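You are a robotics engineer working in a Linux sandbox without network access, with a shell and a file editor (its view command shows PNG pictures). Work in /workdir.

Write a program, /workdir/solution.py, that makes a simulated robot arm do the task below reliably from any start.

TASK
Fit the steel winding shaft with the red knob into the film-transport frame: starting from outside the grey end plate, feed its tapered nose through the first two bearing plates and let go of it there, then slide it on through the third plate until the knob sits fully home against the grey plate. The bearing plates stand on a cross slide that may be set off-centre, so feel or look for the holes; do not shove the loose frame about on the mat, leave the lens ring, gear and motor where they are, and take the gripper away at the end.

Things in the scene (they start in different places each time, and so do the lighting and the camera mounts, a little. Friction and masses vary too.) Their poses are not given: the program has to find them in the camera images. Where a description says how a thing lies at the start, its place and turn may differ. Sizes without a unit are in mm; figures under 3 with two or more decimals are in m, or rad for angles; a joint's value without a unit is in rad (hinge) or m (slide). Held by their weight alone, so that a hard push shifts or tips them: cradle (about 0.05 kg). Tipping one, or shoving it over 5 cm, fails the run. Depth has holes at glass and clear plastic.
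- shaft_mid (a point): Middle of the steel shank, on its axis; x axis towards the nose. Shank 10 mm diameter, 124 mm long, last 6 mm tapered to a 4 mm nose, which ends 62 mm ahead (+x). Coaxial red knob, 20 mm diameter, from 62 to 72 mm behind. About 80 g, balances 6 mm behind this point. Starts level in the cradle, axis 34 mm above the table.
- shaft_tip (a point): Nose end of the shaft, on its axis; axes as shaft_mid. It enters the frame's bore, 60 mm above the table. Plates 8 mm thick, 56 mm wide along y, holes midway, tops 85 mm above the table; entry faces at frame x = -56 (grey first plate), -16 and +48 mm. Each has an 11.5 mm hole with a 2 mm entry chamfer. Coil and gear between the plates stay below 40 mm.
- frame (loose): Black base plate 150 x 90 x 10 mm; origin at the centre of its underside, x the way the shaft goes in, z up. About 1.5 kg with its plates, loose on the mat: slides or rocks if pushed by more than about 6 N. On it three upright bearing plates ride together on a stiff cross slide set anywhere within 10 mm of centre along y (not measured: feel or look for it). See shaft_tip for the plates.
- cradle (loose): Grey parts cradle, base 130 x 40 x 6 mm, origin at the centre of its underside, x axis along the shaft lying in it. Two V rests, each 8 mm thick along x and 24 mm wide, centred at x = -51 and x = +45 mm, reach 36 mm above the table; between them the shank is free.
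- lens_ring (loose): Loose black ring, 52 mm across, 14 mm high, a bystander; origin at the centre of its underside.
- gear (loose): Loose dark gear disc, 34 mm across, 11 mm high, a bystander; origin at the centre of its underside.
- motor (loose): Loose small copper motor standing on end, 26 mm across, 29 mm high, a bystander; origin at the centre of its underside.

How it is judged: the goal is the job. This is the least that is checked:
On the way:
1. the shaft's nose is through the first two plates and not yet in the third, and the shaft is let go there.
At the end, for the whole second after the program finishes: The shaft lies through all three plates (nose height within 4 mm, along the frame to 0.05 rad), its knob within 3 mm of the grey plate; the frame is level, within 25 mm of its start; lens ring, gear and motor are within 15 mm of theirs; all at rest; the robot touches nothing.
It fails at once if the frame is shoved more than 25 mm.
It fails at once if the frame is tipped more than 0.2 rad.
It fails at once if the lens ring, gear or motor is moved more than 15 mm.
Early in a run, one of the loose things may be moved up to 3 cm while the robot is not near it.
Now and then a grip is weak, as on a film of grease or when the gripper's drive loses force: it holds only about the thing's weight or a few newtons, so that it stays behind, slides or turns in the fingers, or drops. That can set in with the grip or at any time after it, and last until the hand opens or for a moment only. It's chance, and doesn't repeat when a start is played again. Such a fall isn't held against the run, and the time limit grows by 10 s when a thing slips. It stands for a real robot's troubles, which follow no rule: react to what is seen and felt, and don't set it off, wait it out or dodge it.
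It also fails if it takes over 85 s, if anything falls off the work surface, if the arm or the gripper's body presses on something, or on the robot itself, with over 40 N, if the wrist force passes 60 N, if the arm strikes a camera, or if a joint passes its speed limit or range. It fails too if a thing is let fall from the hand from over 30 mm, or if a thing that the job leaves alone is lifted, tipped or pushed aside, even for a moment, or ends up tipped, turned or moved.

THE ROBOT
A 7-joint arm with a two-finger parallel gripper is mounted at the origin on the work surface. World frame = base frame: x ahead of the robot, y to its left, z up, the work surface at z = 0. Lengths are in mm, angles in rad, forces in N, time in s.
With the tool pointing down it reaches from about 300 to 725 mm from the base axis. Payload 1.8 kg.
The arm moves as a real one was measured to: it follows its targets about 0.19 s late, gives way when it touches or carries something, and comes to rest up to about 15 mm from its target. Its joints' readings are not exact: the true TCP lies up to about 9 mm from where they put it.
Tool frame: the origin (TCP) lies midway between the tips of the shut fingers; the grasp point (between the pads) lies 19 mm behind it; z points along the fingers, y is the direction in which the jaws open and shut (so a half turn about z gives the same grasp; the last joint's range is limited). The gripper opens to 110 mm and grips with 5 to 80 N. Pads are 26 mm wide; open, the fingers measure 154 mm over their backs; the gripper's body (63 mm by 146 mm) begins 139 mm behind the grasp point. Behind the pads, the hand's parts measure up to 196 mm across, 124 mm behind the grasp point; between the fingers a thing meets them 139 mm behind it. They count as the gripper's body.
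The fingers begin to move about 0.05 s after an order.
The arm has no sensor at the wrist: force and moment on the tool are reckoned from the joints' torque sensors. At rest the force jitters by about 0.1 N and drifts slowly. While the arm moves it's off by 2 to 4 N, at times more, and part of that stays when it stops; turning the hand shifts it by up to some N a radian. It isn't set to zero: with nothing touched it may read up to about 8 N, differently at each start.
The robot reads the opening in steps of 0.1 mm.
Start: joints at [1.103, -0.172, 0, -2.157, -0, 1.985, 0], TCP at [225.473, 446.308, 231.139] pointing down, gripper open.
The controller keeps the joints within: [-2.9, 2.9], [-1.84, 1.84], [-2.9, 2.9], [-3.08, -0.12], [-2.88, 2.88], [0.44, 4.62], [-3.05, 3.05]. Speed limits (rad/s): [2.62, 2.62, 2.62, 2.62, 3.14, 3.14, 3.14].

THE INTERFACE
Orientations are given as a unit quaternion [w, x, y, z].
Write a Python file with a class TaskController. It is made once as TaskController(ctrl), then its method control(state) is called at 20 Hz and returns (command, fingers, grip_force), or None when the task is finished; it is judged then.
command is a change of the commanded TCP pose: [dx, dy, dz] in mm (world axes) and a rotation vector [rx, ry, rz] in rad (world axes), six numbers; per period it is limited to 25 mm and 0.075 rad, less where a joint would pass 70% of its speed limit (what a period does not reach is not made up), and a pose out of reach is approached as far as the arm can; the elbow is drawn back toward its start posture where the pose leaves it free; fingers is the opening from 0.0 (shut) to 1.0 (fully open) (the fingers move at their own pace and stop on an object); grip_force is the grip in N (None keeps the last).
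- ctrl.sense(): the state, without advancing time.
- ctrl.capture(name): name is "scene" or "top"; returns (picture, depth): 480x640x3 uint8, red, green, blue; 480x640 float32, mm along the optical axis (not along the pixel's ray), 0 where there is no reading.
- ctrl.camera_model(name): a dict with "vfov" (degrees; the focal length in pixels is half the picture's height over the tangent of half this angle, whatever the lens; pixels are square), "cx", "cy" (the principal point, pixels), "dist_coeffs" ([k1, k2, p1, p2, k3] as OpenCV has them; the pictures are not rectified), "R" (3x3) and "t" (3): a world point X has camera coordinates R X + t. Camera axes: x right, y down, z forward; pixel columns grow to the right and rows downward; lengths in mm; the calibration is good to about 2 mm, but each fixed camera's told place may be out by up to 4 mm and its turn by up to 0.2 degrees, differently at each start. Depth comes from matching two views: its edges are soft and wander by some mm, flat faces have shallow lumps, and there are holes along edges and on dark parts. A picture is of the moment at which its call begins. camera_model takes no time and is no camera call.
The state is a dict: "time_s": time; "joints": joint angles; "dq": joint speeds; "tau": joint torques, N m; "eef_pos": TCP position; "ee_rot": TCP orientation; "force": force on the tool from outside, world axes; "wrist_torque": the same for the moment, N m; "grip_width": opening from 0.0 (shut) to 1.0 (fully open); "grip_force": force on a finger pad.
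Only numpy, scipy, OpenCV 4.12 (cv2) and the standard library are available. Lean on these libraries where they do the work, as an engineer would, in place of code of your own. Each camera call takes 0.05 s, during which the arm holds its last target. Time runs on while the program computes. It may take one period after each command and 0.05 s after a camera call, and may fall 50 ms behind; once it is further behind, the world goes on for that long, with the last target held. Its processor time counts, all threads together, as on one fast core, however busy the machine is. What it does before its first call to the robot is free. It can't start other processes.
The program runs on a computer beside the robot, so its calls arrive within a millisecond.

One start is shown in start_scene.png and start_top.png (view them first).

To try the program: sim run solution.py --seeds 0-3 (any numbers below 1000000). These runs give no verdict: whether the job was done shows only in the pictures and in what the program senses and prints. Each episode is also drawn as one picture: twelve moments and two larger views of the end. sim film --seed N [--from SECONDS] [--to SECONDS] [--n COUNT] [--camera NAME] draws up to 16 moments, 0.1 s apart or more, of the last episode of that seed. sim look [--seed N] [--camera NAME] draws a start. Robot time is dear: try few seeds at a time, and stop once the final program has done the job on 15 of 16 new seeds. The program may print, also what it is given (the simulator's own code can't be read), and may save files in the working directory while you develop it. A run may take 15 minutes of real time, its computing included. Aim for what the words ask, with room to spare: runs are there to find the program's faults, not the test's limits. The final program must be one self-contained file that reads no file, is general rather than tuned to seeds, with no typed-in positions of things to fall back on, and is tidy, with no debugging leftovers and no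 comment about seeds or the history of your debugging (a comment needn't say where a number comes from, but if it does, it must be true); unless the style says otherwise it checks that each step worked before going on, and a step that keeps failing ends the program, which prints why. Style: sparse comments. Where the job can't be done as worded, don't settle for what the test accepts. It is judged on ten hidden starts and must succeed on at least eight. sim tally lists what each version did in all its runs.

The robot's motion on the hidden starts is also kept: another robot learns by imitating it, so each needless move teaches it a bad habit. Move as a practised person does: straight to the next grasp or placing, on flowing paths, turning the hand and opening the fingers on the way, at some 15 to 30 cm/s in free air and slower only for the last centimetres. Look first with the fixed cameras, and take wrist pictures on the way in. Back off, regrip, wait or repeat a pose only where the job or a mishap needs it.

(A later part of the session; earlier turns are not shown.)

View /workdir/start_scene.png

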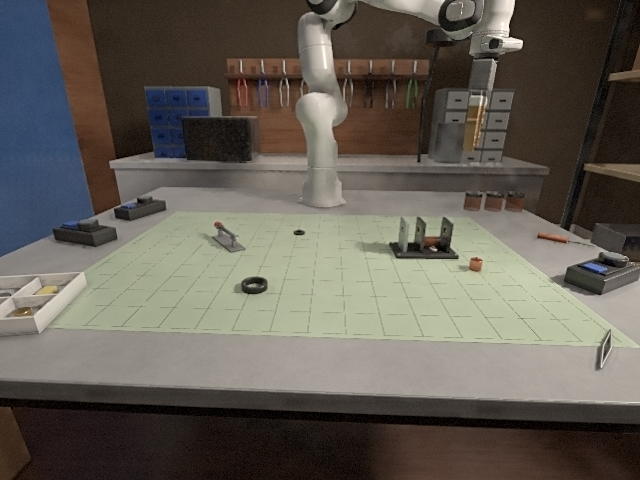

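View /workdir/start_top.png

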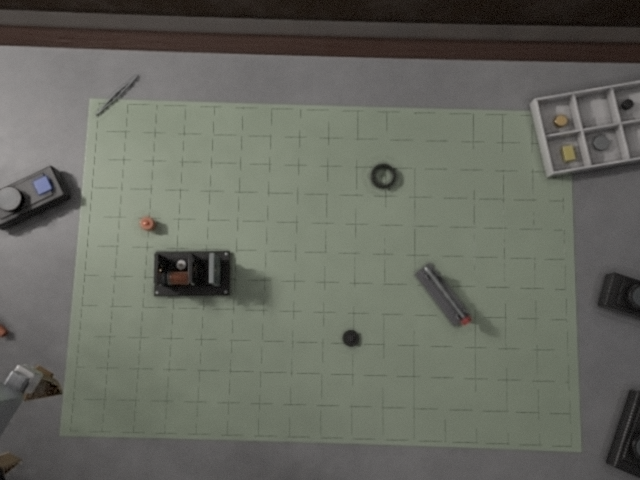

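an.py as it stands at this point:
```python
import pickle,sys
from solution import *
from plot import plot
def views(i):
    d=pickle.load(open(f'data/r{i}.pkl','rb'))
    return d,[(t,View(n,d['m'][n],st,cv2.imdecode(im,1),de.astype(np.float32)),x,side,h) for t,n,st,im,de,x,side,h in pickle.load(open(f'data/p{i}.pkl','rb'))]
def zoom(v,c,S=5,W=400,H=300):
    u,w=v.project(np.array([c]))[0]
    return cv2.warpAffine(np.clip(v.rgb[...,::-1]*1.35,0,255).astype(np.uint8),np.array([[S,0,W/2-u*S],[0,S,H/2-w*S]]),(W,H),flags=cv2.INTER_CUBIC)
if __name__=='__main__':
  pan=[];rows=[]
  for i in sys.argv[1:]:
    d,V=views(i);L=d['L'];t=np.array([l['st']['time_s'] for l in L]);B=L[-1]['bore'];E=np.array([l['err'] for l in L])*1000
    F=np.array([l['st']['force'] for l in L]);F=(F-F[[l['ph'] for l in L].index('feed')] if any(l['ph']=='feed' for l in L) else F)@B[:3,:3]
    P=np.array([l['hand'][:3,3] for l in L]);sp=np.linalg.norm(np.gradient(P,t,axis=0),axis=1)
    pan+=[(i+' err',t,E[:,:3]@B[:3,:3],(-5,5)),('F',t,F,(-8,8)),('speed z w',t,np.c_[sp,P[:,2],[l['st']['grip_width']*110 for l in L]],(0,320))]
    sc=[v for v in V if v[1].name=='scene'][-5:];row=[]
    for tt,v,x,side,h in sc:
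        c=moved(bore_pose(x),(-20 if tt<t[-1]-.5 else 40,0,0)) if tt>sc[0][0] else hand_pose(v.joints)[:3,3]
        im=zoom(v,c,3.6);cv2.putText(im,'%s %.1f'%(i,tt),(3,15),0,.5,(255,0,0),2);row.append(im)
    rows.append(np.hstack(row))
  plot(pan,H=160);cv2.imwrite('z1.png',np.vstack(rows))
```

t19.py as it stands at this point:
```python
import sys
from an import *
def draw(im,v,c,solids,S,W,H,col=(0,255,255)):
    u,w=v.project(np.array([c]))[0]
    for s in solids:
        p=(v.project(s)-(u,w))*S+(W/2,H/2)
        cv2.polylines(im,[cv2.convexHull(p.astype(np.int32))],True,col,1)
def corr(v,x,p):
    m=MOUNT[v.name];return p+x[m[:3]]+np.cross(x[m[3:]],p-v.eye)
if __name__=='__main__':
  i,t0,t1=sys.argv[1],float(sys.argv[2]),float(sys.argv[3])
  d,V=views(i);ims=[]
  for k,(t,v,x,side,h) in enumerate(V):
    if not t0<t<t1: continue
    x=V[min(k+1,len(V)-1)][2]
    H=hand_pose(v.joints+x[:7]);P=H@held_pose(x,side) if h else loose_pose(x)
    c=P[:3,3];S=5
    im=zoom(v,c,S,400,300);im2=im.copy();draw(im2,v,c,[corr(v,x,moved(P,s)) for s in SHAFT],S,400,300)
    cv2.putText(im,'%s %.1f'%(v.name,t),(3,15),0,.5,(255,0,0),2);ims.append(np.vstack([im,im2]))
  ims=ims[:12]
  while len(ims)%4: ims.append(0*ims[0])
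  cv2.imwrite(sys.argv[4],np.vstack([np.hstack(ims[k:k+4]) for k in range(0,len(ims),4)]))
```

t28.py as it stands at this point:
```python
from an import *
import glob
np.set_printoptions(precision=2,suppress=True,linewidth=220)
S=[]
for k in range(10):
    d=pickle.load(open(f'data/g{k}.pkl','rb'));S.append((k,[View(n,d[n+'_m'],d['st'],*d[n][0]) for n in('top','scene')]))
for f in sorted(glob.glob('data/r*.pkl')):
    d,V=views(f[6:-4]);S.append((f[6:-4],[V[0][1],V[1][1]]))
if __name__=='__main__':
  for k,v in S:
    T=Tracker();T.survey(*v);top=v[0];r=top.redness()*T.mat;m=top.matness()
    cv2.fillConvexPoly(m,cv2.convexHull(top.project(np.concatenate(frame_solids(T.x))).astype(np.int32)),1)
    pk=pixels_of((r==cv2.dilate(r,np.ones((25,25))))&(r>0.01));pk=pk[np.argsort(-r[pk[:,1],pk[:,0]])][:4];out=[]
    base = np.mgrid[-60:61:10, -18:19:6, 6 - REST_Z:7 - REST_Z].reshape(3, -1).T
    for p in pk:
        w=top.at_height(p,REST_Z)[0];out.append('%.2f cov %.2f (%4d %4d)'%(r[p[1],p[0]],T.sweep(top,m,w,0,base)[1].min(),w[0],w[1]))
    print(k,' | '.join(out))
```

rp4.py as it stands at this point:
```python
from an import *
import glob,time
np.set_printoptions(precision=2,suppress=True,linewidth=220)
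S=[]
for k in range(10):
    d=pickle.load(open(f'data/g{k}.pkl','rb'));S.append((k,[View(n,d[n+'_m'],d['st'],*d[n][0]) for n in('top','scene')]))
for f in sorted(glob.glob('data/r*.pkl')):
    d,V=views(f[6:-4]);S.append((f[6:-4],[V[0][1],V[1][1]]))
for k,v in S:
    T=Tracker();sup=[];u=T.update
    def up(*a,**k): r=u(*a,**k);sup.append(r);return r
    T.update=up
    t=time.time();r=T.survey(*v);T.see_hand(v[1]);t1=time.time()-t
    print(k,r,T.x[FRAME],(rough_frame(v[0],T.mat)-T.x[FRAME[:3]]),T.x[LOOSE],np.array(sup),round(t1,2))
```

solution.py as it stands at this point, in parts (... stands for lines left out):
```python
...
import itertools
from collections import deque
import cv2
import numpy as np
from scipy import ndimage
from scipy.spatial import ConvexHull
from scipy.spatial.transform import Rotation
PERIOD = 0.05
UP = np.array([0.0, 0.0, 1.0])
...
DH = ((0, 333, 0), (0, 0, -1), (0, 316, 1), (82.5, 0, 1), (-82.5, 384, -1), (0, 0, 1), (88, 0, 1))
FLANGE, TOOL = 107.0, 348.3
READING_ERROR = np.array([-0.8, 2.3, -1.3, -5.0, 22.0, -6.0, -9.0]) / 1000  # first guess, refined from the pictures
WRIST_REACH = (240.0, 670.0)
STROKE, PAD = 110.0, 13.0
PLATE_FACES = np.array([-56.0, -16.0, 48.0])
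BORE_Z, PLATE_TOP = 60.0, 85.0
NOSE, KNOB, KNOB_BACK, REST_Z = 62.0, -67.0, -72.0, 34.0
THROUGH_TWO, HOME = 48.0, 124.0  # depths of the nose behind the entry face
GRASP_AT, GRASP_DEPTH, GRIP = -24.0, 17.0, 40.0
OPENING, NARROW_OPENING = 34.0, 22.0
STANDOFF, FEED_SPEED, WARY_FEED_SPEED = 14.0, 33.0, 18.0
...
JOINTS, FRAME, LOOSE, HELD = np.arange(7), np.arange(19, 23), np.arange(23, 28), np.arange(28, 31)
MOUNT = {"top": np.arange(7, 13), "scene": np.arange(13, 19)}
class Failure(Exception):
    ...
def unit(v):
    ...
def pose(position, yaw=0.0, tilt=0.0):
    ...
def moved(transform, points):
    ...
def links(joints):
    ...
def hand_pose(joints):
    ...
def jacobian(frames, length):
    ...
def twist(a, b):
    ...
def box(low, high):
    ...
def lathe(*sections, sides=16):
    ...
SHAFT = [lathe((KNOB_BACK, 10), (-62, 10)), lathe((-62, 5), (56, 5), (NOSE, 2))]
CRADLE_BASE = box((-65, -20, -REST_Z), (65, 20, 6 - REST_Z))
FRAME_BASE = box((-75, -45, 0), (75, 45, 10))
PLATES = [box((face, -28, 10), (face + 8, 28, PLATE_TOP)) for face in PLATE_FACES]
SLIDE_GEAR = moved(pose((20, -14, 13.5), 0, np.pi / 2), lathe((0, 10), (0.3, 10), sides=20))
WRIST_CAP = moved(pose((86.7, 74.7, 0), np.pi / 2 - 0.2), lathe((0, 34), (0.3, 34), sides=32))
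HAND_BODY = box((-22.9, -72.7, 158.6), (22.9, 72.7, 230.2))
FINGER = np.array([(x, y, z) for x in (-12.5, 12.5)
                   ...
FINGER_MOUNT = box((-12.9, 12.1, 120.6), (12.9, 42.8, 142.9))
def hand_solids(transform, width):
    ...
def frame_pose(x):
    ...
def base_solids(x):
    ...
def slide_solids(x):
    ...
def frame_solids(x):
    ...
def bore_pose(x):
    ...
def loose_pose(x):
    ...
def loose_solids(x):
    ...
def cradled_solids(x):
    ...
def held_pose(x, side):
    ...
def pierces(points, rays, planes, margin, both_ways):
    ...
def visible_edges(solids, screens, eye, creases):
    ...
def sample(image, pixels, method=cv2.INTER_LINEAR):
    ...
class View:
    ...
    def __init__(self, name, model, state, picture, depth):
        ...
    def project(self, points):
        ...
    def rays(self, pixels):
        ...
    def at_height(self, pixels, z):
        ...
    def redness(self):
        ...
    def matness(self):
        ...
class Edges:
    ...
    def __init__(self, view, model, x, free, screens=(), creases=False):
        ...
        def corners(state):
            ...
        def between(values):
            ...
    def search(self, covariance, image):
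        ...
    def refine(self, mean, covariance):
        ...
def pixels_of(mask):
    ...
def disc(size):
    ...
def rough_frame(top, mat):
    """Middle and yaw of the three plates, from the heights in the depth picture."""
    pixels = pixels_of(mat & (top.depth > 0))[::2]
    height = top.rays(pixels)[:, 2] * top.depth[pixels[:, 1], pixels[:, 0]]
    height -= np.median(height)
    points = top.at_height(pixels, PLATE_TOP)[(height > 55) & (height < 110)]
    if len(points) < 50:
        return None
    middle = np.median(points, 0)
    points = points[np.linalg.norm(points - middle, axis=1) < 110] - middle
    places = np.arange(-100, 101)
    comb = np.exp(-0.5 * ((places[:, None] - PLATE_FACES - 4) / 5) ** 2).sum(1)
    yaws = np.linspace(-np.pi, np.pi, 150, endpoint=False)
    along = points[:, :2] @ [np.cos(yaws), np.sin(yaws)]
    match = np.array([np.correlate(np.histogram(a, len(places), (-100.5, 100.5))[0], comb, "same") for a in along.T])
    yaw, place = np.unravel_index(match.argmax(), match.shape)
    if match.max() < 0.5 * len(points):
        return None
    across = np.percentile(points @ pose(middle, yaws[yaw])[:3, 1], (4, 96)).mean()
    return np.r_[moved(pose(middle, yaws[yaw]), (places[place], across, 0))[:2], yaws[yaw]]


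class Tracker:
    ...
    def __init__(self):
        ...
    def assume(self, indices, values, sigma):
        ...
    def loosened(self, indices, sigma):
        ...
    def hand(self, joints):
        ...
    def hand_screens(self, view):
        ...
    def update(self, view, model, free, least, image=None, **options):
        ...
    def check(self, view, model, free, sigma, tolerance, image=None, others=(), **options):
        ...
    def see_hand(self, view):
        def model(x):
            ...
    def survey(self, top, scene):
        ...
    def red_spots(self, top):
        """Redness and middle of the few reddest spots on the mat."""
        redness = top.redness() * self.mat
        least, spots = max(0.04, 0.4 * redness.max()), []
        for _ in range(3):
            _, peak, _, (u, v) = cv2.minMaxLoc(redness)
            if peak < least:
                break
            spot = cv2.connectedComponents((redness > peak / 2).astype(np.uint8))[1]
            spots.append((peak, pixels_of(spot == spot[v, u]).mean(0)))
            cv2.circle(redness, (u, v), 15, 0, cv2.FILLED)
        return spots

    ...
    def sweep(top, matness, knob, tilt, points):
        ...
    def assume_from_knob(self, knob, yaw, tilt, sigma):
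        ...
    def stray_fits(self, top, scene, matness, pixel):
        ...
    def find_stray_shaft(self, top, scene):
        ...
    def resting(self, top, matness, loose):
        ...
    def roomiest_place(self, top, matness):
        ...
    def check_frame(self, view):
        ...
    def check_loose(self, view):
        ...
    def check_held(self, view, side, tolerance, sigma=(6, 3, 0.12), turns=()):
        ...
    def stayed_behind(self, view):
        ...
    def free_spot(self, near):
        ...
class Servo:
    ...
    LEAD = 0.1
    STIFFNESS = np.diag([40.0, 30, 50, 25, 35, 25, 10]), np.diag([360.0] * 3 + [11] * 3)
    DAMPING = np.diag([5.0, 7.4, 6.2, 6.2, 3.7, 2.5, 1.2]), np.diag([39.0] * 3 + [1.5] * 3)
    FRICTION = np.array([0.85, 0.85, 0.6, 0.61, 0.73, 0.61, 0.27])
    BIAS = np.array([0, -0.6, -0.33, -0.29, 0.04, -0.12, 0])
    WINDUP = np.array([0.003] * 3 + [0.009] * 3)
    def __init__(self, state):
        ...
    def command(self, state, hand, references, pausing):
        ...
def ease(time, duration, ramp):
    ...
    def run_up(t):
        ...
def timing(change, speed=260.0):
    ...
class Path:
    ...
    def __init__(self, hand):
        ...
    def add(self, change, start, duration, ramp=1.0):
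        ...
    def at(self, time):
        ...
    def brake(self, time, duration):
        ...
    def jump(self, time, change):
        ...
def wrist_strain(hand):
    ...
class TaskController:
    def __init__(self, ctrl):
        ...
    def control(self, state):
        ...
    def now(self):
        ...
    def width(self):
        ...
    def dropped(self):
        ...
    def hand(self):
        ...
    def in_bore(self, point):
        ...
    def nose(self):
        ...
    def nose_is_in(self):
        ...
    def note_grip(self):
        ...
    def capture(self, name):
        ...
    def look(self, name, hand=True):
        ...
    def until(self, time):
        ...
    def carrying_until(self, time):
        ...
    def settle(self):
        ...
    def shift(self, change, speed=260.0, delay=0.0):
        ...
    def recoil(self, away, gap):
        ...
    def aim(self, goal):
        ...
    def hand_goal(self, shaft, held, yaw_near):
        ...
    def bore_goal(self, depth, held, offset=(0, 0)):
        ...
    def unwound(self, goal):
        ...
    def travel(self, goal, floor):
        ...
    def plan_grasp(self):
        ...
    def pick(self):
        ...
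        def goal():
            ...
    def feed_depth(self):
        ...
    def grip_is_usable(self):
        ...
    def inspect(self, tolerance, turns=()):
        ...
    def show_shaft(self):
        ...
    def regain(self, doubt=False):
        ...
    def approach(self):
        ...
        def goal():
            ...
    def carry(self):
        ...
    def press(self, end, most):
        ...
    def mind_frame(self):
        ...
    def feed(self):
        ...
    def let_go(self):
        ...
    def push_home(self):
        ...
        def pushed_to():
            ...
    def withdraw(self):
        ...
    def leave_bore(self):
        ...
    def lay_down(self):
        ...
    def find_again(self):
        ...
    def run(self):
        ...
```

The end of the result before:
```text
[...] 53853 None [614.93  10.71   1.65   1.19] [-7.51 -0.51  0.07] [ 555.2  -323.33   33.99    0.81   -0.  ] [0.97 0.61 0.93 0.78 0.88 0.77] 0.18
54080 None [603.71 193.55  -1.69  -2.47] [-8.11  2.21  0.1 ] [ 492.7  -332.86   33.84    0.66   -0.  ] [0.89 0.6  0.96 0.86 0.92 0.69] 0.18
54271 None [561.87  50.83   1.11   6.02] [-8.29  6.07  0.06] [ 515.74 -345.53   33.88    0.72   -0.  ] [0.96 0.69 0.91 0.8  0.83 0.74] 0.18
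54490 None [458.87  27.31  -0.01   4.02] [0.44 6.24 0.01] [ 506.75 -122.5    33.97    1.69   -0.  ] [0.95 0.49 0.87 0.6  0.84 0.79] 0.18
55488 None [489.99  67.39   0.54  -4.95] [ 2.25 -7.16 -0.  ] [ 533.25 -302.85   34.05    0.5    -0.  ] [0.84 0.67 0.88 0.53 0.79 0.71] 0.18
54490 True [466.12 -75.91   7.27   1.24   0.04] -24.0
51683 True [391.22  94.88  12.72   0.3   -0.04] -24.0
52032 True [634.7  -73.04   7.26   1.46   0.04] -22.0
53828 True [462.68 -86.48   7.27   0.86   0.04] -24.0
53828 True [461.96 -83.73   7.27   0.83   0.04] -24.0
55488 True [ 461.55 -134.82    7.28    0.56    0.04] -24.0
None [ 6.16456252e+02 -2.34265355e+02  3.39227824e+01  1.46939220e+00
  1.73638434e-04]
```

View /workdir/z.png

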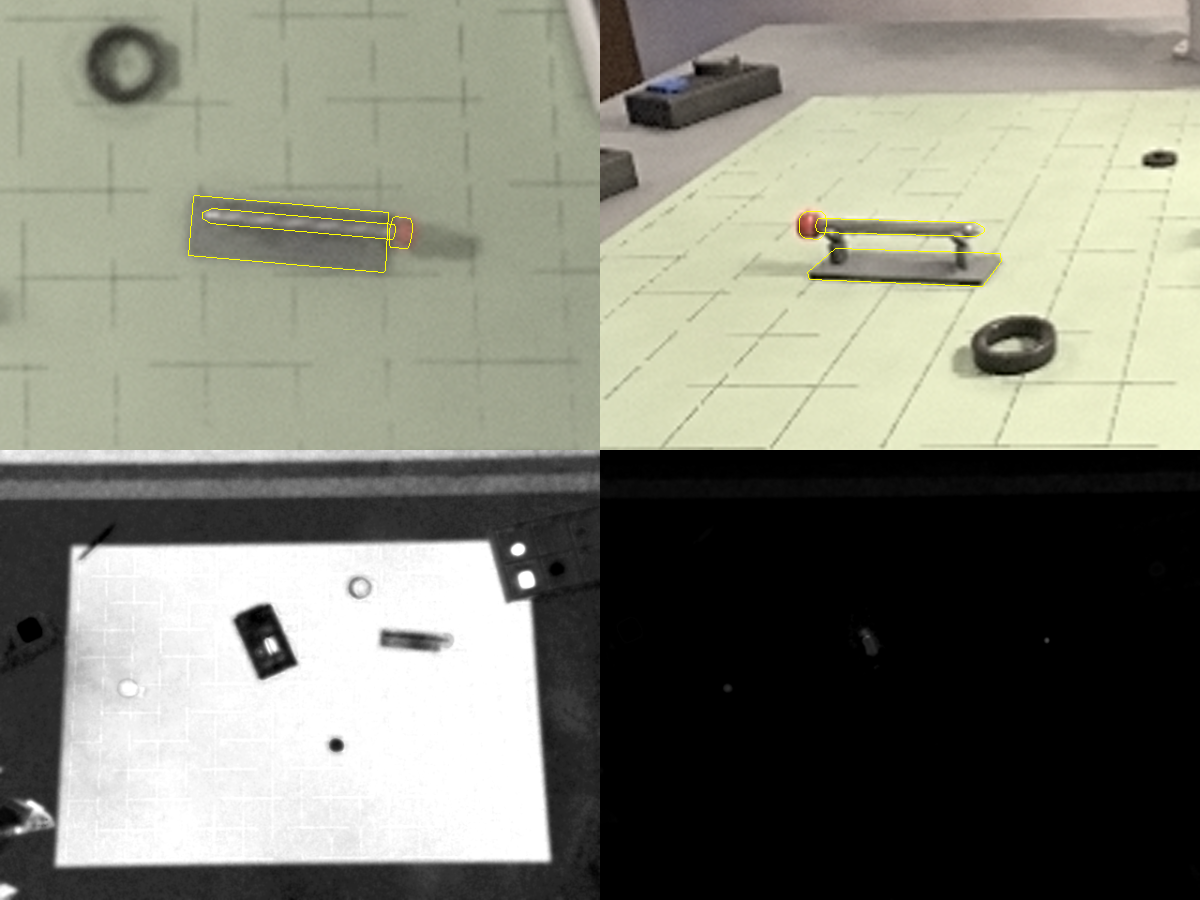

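```bash
cd /workdir && sed -i 's/max(0.04, 0.4 \* redness.max())/max(0.04, 0.3 * redness.max())/' solution.py && mkdir -p sv && cat > peek.py <<'E'
import pickle
class TaskController:
    def __init__(s,c): s.c=c
    def control(s,st):
        c=s.c;d={n:(c.camera_model(n),st,*c.capture(n)) for n in('top','scene')}
        d={n:(*v[:3],v[3].astype('uint16')) for n,v in d.items()}
        pickle.dump(d,open('/workdir/sv/%d.pkl'%abs(d['top'][0]['t'][1]*1e5),'wb'))
E
sim run peek.py --seeds 300-311 | grep -c ran; sim run peek.py --seeds 312-323 | grep -c ran; cat > t29.py <<'E'
from an import *
from t19 import draw,corr
import glob,os
np.set_printoptions(precision=2,suppress=True,linewidth=220);ims=[]
for k,f in enumerate(sorted(glob.glob('sv/*.pkl'),key=os.path.getmtime)):
    d=pickle.load(open(f,'rb'));v=[View(n,*d[n][:3],d[n][3].astype(np.float32)) for n in('top','scene')]
    T=Tracker();sup=[];u=T.update
    def up(*a,**k): r=u(*a,**k);sup.append(r);return r
    T.update=up;r=T.survey(*v);T.see_hand(v[1]);print(k,f,r,T.x[FRAME],T.x[LOOSE[[0,1,3]]],np.array(sup),[round(float(s[0]),2) for s in T.red_spots(v[0])])
    row=[]
    for c,sol in((moved(frame_pose(T.x),(0,0,45)),frame_solids(T.x)[:-1]),(T.x[LOOSE[:3]]-(0,0,10),cradled_solids(T.x))):
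        im=zoom(v[1],c,2.2,240,200);draw(im,v[1],c,[corr(v[1],T.x,s) for s in sol],2.2,240,200);row.append(im)
    cv2.putText(row[0],str(k),(3,15),0,.6,(255,0,0),2);ims.append(np.hstack(row))
cv2.imwrite('z.png',np.vstack([np.hstack(ims[k:k+4]) for k in range(0,len(ims)//4*4,4)]))
E
OMP_NUM_THREADS=1 python3 t29.py
```

View /workdir/z.png

```text
12
12
0 sv/54813620.pkl None [614.89 177.8    2.77  -6.25] [ 417.63 -362.83    1.06] [0.9  0.6  0.97 0.57 0.86 0.75] [0.34]
1 sv/52101722.pkl None [564.87 182.57  -2.24   5.56] [ 482.22 -227.45    0.38] [0.9  0.62 0.96 0.49 0.79 0.74] [0.29, 0.15]
2 sv/52972270.pkl None [640.8   71.1   -1.74   4.88] [ 651.3  -162.27    0.59] [0.92 0.48 0.91 0.39 0.86 0.72] [0.21, 0.06]
3 sv/55448781.pkl None [476.65 165.72  -0.16   8.32] [ 521.31 -194.62    0.27] [0.84 0.54 0.87 0.45 0.65 0.81] [0.29]
4 sv/53114849.pkl None [436.3   71.65   0.63  -5.91] [ 618.87 -249.36    0.34] [0.95 0.54 0.89 0.72 0.94 0.7 ] [0.22]
5 sv/53577982.pkl None [484.13  41.12   3.16  -9.31] [ 409.9  -162.68    0.2 ] [0.88 0.6  0.99 0.27 0.75 0.65] [0.29]
6 sv/53110815.pkl None [526.17  75.08   0.19   9.99] [ 621.   -126.17    0.25] [0.76 0.49 0.92 0.4  0.75 0.7 ] [0.24]
7 sv/55289790.pkl None [560.87 168.5   -2.96  -6.18] [ 377.27 -217.47    0.22] [0.86 0.41 0.98 0.5  0.9  0.72] [0.22]
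8 sv/53201505.pkl None [542.08 171.63  -2.05  -5.04] [ 445.93 -369.64    1.14] [0.98 0.61 0.89 0.71 0.91 0.68] [0.33, 0.12]
9 sv/52661163.pkl None [613.29 142.23  -0.67  -4.08] [ 410.75 -256.84    0.46] [0.96 0.53 0.74 0.55 0.77 0.78] [0.36]
10 sv/53020501.pkl None [545.42 104.31  -1.66  -4.74] [ 420.4  -188.67    0.7 ] [0.93 0.57 0.85 0.42 0.89 0.79] [0.3]
11 sv/55810494.pkl None [610.43  42.98   2.67  -7.49] [ 614.1  -263.9     0.61] [0.84 0.51 0.94 0.64 0.86 0.66] [0.3]
12 sv/55753005.pkl None [458.41 213.46   0.87   2.71] [ 504.37 -287.96    0.29] [0.83 0.7  0.9  0.63 0.82 0.76] [0.31]
13 sv/54290960.pkl None [684.69  52.25  -2.35   9.86] [ 429.43 -258.47    0.86] [0.96 0.61 0.98 0.59 0.87 0.87] [0.3]
14 sv/52279213.pkl None [453.29 115.13  -0.15   1.31] [ 460.68 -359.11    1.04] [0.98 0.55 0.99 0.61 0.83 0.85] [0.35]
15 sv/52928240.pkl None [506.29  24.31   0.89  -7.72] [ 463.12 -230.26    0.74] [0.92 0.59 0.97 0.59 0.74 0.73] [0.3]
16 sv/53954648.pkl None [673.43  21.66   0.69  -8.17] [ 426.85 -353.62    0.49] [0.95 0.69 0.91 0.65 0.81 0.81] [0.31]
17 sv/54163758.pkl None [499.55 198.59   2.5   -7.43] [ 499.49 -332.72    1.03] [0.94 0.61 0.99 0.64 0.85 0.91] [0.27]
18 sv/52410583.pkl None [503.35 161.98  -1.06   0.11] [ 576.31 -124.78    0.71] [0.89 0.51 0.91 0.54 0.8  0.67] [0.25]
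19 sv/54745140.pkl None [459.85  49.98  -1.71  -2.13] [ 573.32 -231.92    1.32] [0.97 0.7  0.86 0.64 0.9  0.75] [0.31]
20 sv/54800119.pkl None [578.81 250.67  -0.06  -2.26] [ 461.   -141.21    0.66] [0.81 0.67 0.91 0.65 0.88 0.7 ] [0.34]
21 sv/55168227.pkl None [484.35  72.45  -2.28   1.09] [ 559.55 -276.64    0.3 ] [0.97 0.61 0.91 0.5  0.8  0.94] [0.32]
22 sv/54749694.pkl None [595.15 228.9   -0.78   2.46] [ 366.59 -379.68    0.45] [0.84 0.47 0.76 0.45 0.83 0.63] [0.32]
23 sv/52160510.pkl the frame [0. 0. 0. 0.] [0. 0. 0.] [0.68] [0.31]
```

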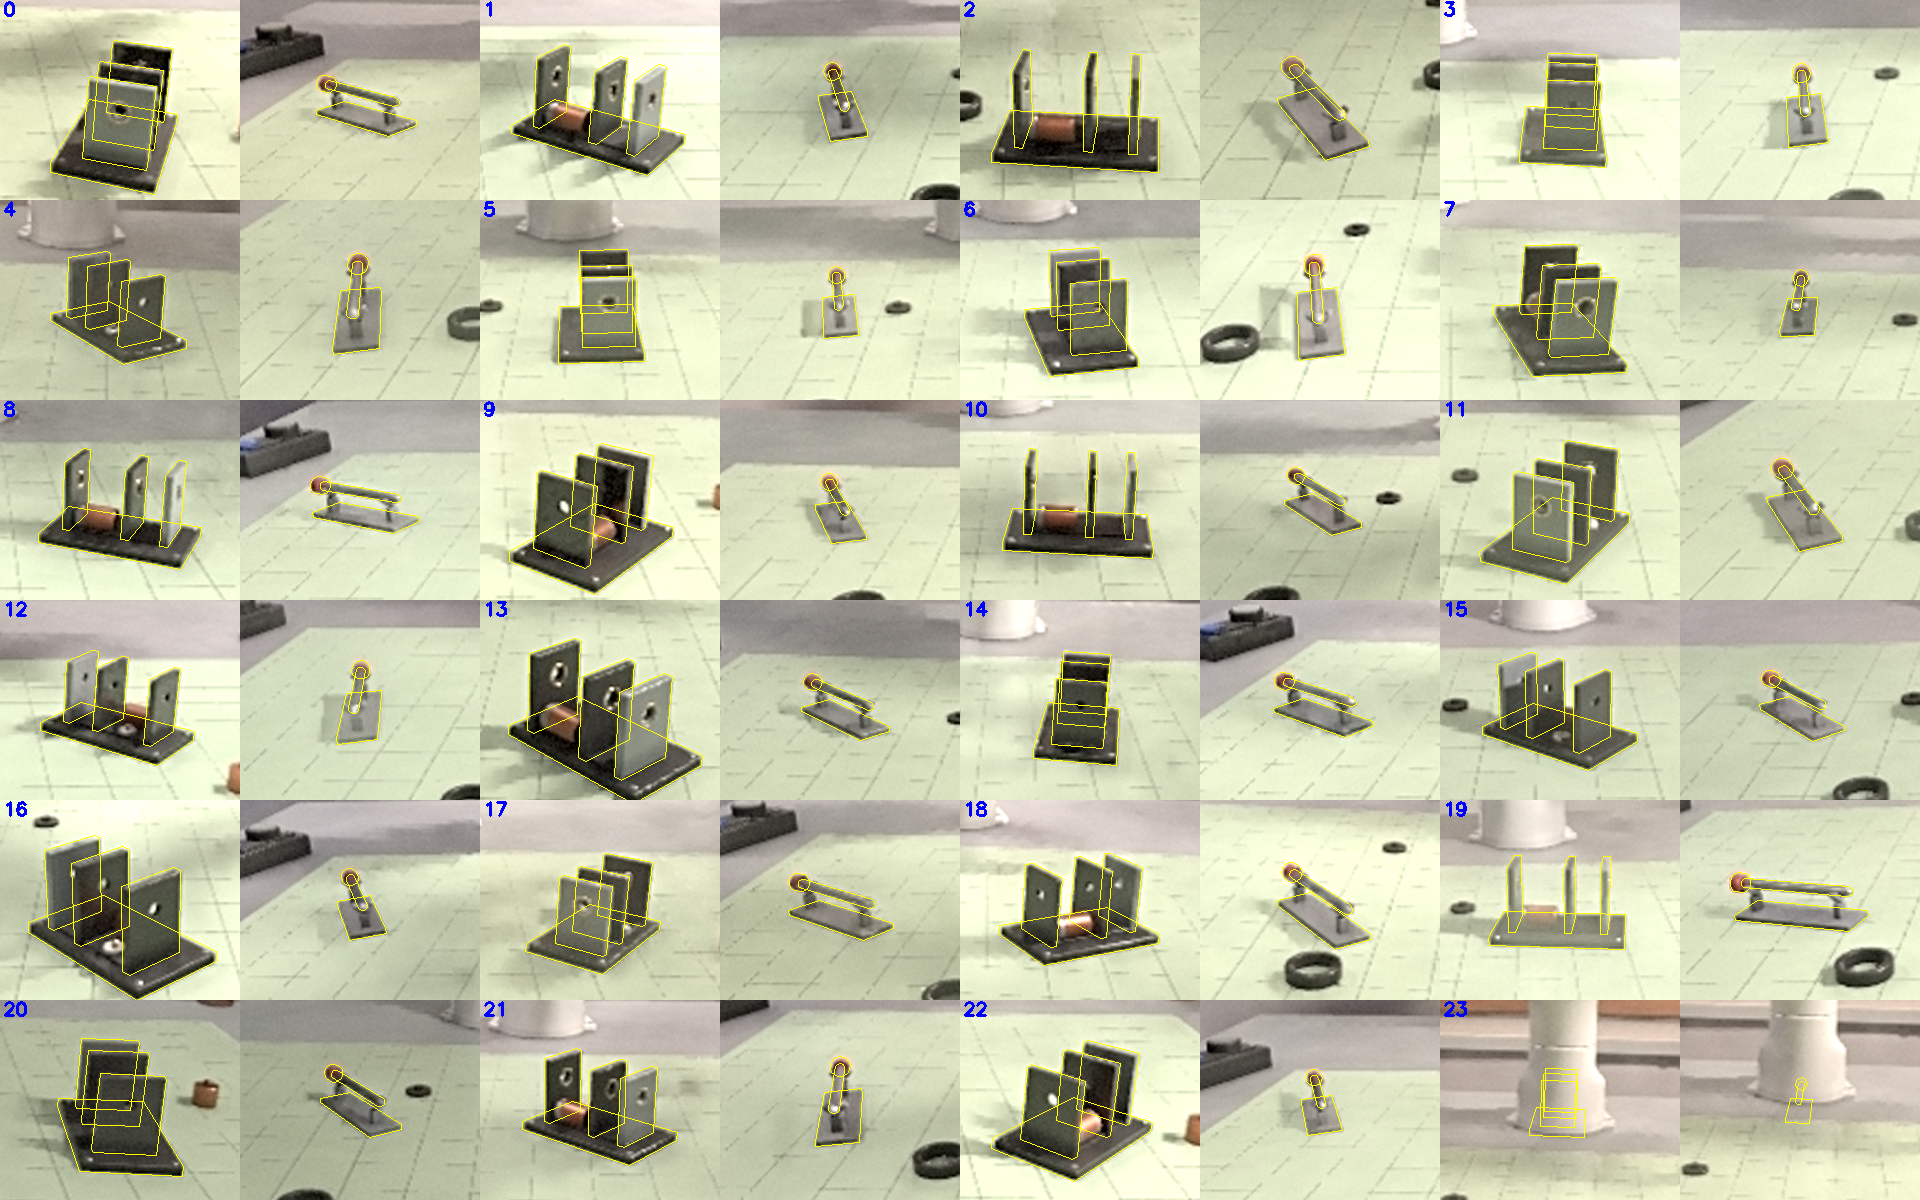

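```bash
cd /workdir && cat > t30.py <<'E'
from an import *
import glob,os
def load(f):
    d=pickle.load(open(f,'rb'));return [View(n,*d[n][:3],d[n][3].astype(np.float32)) for n in('top','scene')]
if __name__=='__main__':
  top,sc=load('sv/52160510.pkl');T=Tracker();T.survey(top,sc)
  px=pixels_of(top.depth>0);h=top.rays(px)[:,2]*top.depth[px[:,1],px[:,0]]+top.eye[2];H=np.zeros((480,640,3),np.uint8)
  H[px[:,1],px[:,0]]=cv2.applyColorMap(np.clip(h*2+20,0,255).astype(np.uint8)[None],cv2.COLORMAP_JET)[0]
  im=top.rgb[...,::-1].astype(np.uint8).copy();cv2.drawContours(im,cv2.findContours(T.mat.astype(np.uint8),0,1)[0],-1,(0,0,255))
  cv2.imwrite('z.png',cv2.resize(np.hstack([im,H]),None,fx=1.4,fy=1.4,interpolation=0))
E
OMP_NUM_THREADS=1 python3 t30.py
```

View /workdir/z.png

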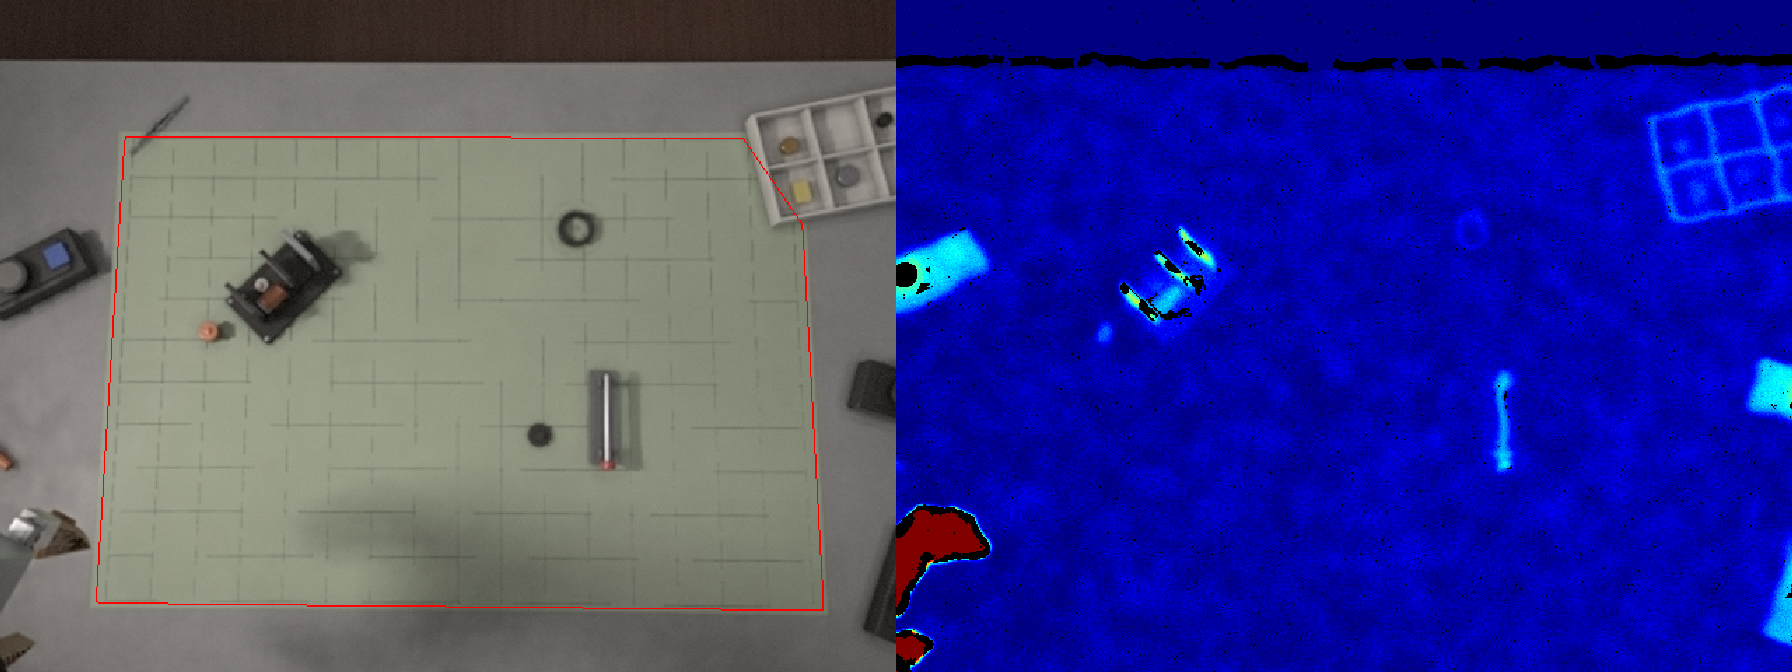

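```bash
cd /workdir && cat > t31.py <<'E'
from t28 import *
from t30 import load
import os
S+= [(f[3:-4],load(f)) for f in sorted(glob.glob('sv/*.pkl'),key=os.path.getmtime)]
def rough(top,mat,fill,lo):
    depth=top.depth
    if fill:
        near=cv2.erode(np.where(depth>0,depth,9999).astype(np.float32),disc(fill));depth=np.where(depth>0,depth,near)
    pixels = pixels_of(mat & (depth > 0))[::2]
    height = top.rays(pixels)[:, 2] * depth[pixels[:, 1], pixels[:, 0]]
    height -= np.median(height)
    points = top.at_height(pixels, PLATE_TOP)[(height > lo) & (height < 110)]
    middle = np.median(points, 0)
    points = points[np.linalg.norm(points - middle, axis=1) < 110] - middle
    places = np.arange(-100, 101)
    comb = np.exp(-0.5 * ((places[:, None] - PLATE_FACES - 4) / 5) ** 2).sum(1)
    yaws = np.linspace(-np.pi, np.pi, 150, endpoint=False)
    along = points[:, :2] @ [np.cos(yaws), np.sin(yaws)]
    match = np.array([np.correlate(np.histogram(a, len(places), (-100.5, 100.5))[0], comb, "same") for a in along.T])
    yaw, place = np.unravel_index(match.argmax(), match.shape)
    across = np.percentile(points @ pose(middle, yaws[yaw])[:3, 1], (4, 96)).mean()
    other=match[np.cos(yaws-yaws[yaw])<.8].max()
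    return np.r_[moved(pose(middle, yaws[yaw]), (places[place], across, 0))[:2], yaws[yaw]],len(points),match.max()/len(points),other/match.max()
if __name__=='__main__':
  R={}
  for k,v in S:
    T=Tracker();r=T.survey(*v)
    for o in((0,55),(0,48),(5,55),(5,48),(7,55),(7,48)):
        x,*q=rough(v[0],T.mat,*o)
        if r: print(k,o,x,q);continue
        e=x-T.x[FRAME[:3]];e[2]=(e[2]+np.pi)%(2*np.pi)-np.pi;R.setdefault(o,[]).append(np.r_[np.linalg.norm(e[:2]),abs(e[2]),q])
  for o,r in R.items(): r=np.array(r);print(o,'max',r.max(0),'min',r.min(0),'mean',r.mean(0))
E
OMP_NUM_THREADS=1 python3 t31.py
```

```text
52160510 (0, 55) [606.64 249.21   2.39] [47, np.float64(0.9199353932153618), np.float64(0.7810215343785576)]
52160510 (0, 48) [607.06 249.87   2.35] [80, np.float64(0.8857130581615703), np.float64(0.7396351188848365)]
52160510 (5, 55) [606.19 248.81   2.39] [93, np.float64(0.8969573686197143), np.float64(0.7446782109836448)]
52160510 (5, 48) [606.01 248.86   2.39] [161, np.float64(0.8655308973078009), np.float64(0.7186209506280548)]
52160510 (7, 55) [606.49 247.61   2.39] [123, np.float64(0.8728929152569112), np.float64(0.7302712728728327)]
52160510 (7, 48) [606.49 249.33   2.39] [187, np.float64(0.8538720119468588), np.float64(0.694155924273583)]
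(0, 55) max [ 15.47   0.14 282.     0.91   0.91] min [ 1.48  0.   93.    0.64  0.68] mean [  6.63   0.04 180.98   0.82   0.74]
(0, 48) max [ 15.96   0.11 348.     0.88   0.91] min [  1.06   0.   124.     0.59   0.68] mean [  6.65   0.04 225.66   0.77   0.73]
(5, 55) max [ 14.52   0.14 336.     0.87   0.82] min [  1.19   0.   146.     0.63   0.68] mean [  6.11   0.04 250.55   0.76   0.72]
(5, 48) max [ 14.46   0.14 408.     0.84   0.77] min [  0.31   0.   206.     0.58   0.67] mean [  6.21   0.04 304.49   0.73   0.71]
(7, 55) max [ 13.81   0.14 361.     0.85   0.79] min [  0.83   0.   173.     0.61   0.68] mean [  6.03   0.04 273.23   0.74   0.72]
(7, 48) max [ 13.73   0.14 421.     0.83   0.76] min [  0.49   0.   229.     0.57   0.67] mean [  6.18   0.04 325.21   0.72   0.7 ]
```

```bash
cd /workdir && export OMP_NUM_THREADS=1; python3 t29.py > a_old.txt; python3 rp4.py >> a_old.txt; python3 - <<'E'
s=open('solution.py').read()
def rep(a,b):
    global s
    assert s.count(a)==1,(s.count(a),a)
    s=s.replace(a,b)
rep('''    pixels = pixels_of(mat & (top.depth > 0))[::2]
    height = top.rays(pixels)[:, 2] * top.depth[pixels[:, 1], pixels[:, 0]]
''','''    nearest = cv2.erode(np.where(top.depth > 0, top.depth, 2 * top.eye[2]).astype(np.float32), disc(7))
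    depth = np.where(top.depth > 0, top.depth, nearest)
    pixels = pixels_of(mat)[::2]
    height = top.rays(pixels)[:, 2] * depth[pixels[:, 1], pixels[:, 0]]
''')
rep("(height > 55) & (height < 110)","(height > 52) & (height < 110)")
rep("len(points) < 50","len(points) < 30")
rep("match.max() < 0.5 * len(points)","match.max() < 0.4 * len(points)")
rep("from the heights in the depth picture.","from the depth picture with its small holes filled.")
open('solution.py','w').write(s)
E
python3 t29.py > a_new.txt; python3 rp4.py >> a_new.txt; python3 - <<'E'
import re,numpy as np
np.set_printoptions(precision=2,suppress=True)
D=[]
for a,b in zip(open('a_old.txt'),open('a_new.txt')):
    f=lambda l:np.array(re.search(r'\[(.*?)\]',l).group(1).split(),float)
    if 'None' not in a or 'None' not in b: print(a,b);continue
    d=f(a)-f(b);d[2]=((d[2]+np.pi)%(2*np.pi)-np.pi);D.append(np.abs(d))
    if D[-1].max()>.6: print(a,b)
print(len(D),np.max(D,0))
E
```

```text
1 sv/52101722.pkl None [564.87 182.57  -2.24   5.56] [ 482.22 -227.45    0.38] [0.9  0.62 0.96 0.49 0.79 0.74] [0.29, 0.15]
 1 sv/52101722.pkl None [564.62 181.84  -2.24   5.53] [ 481.97 -228.05    0.37] [0.9  0.62 0.96 0.49 0.79 0.76] [0.29, 0.15]

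9 sv/52661163.pkl None [613.29 142.23  -0.67  -4.08] [ 410.75 -256.84    0.46] [0.96 0.53 0.74 0.55 0.77 0.78] [0.36]
 9 sv/52661163.pkl None [613.89 142.05  -0.67  -4.09] [ 411.24 -257.06    0.46] [0.96 0.53 0.73 0.57 0.77 0.78] [0.36]

14 sv/52279213.pkl None [453.29 115.13  -0.15   1.31] [ 460.68 -359.11    1.04] [0.98 0.55 0.99 0.61 0.83 0.85] [0.35]
 14 sv/52279213.pkl None [454.07 115.08  -0.15   1.32] [ 461.66 -359.09    1.04] [0.99 0.55 0.99 0.64 0.89 0.83] [0.35]

23 sv/52160510.pkl the frame [0. 0. 0. 0.] [0. 0. 0.] [0.68] [0.31]
 23 sv/52160510.pkl None [607.29 250.05   2.37  -8.22] [ 424.32 -204.5    -0.02] [0.97 0.57 0.92 0.51 0.76 0.61] [0.31]

52942 None [618.27  77.55  -2.73  -3.22] [-4.12  5.25 -0.04] [ 616.78 -235.84   33.88    1.47    0.  ] [0.87 0.58 0.93 0.59 0.87 0.74] 0.22
 52942 None [618.88  77.88  -2.73  -3.23] [-3.75  5.5  -0.04] [ 617.37 -235.44   33.89    1.47    0.  ] [0.87 0.56 0.94 0.61 0.88 0.7 ] 0.23

53 [0.78 0.73 0.01 0.38]
```

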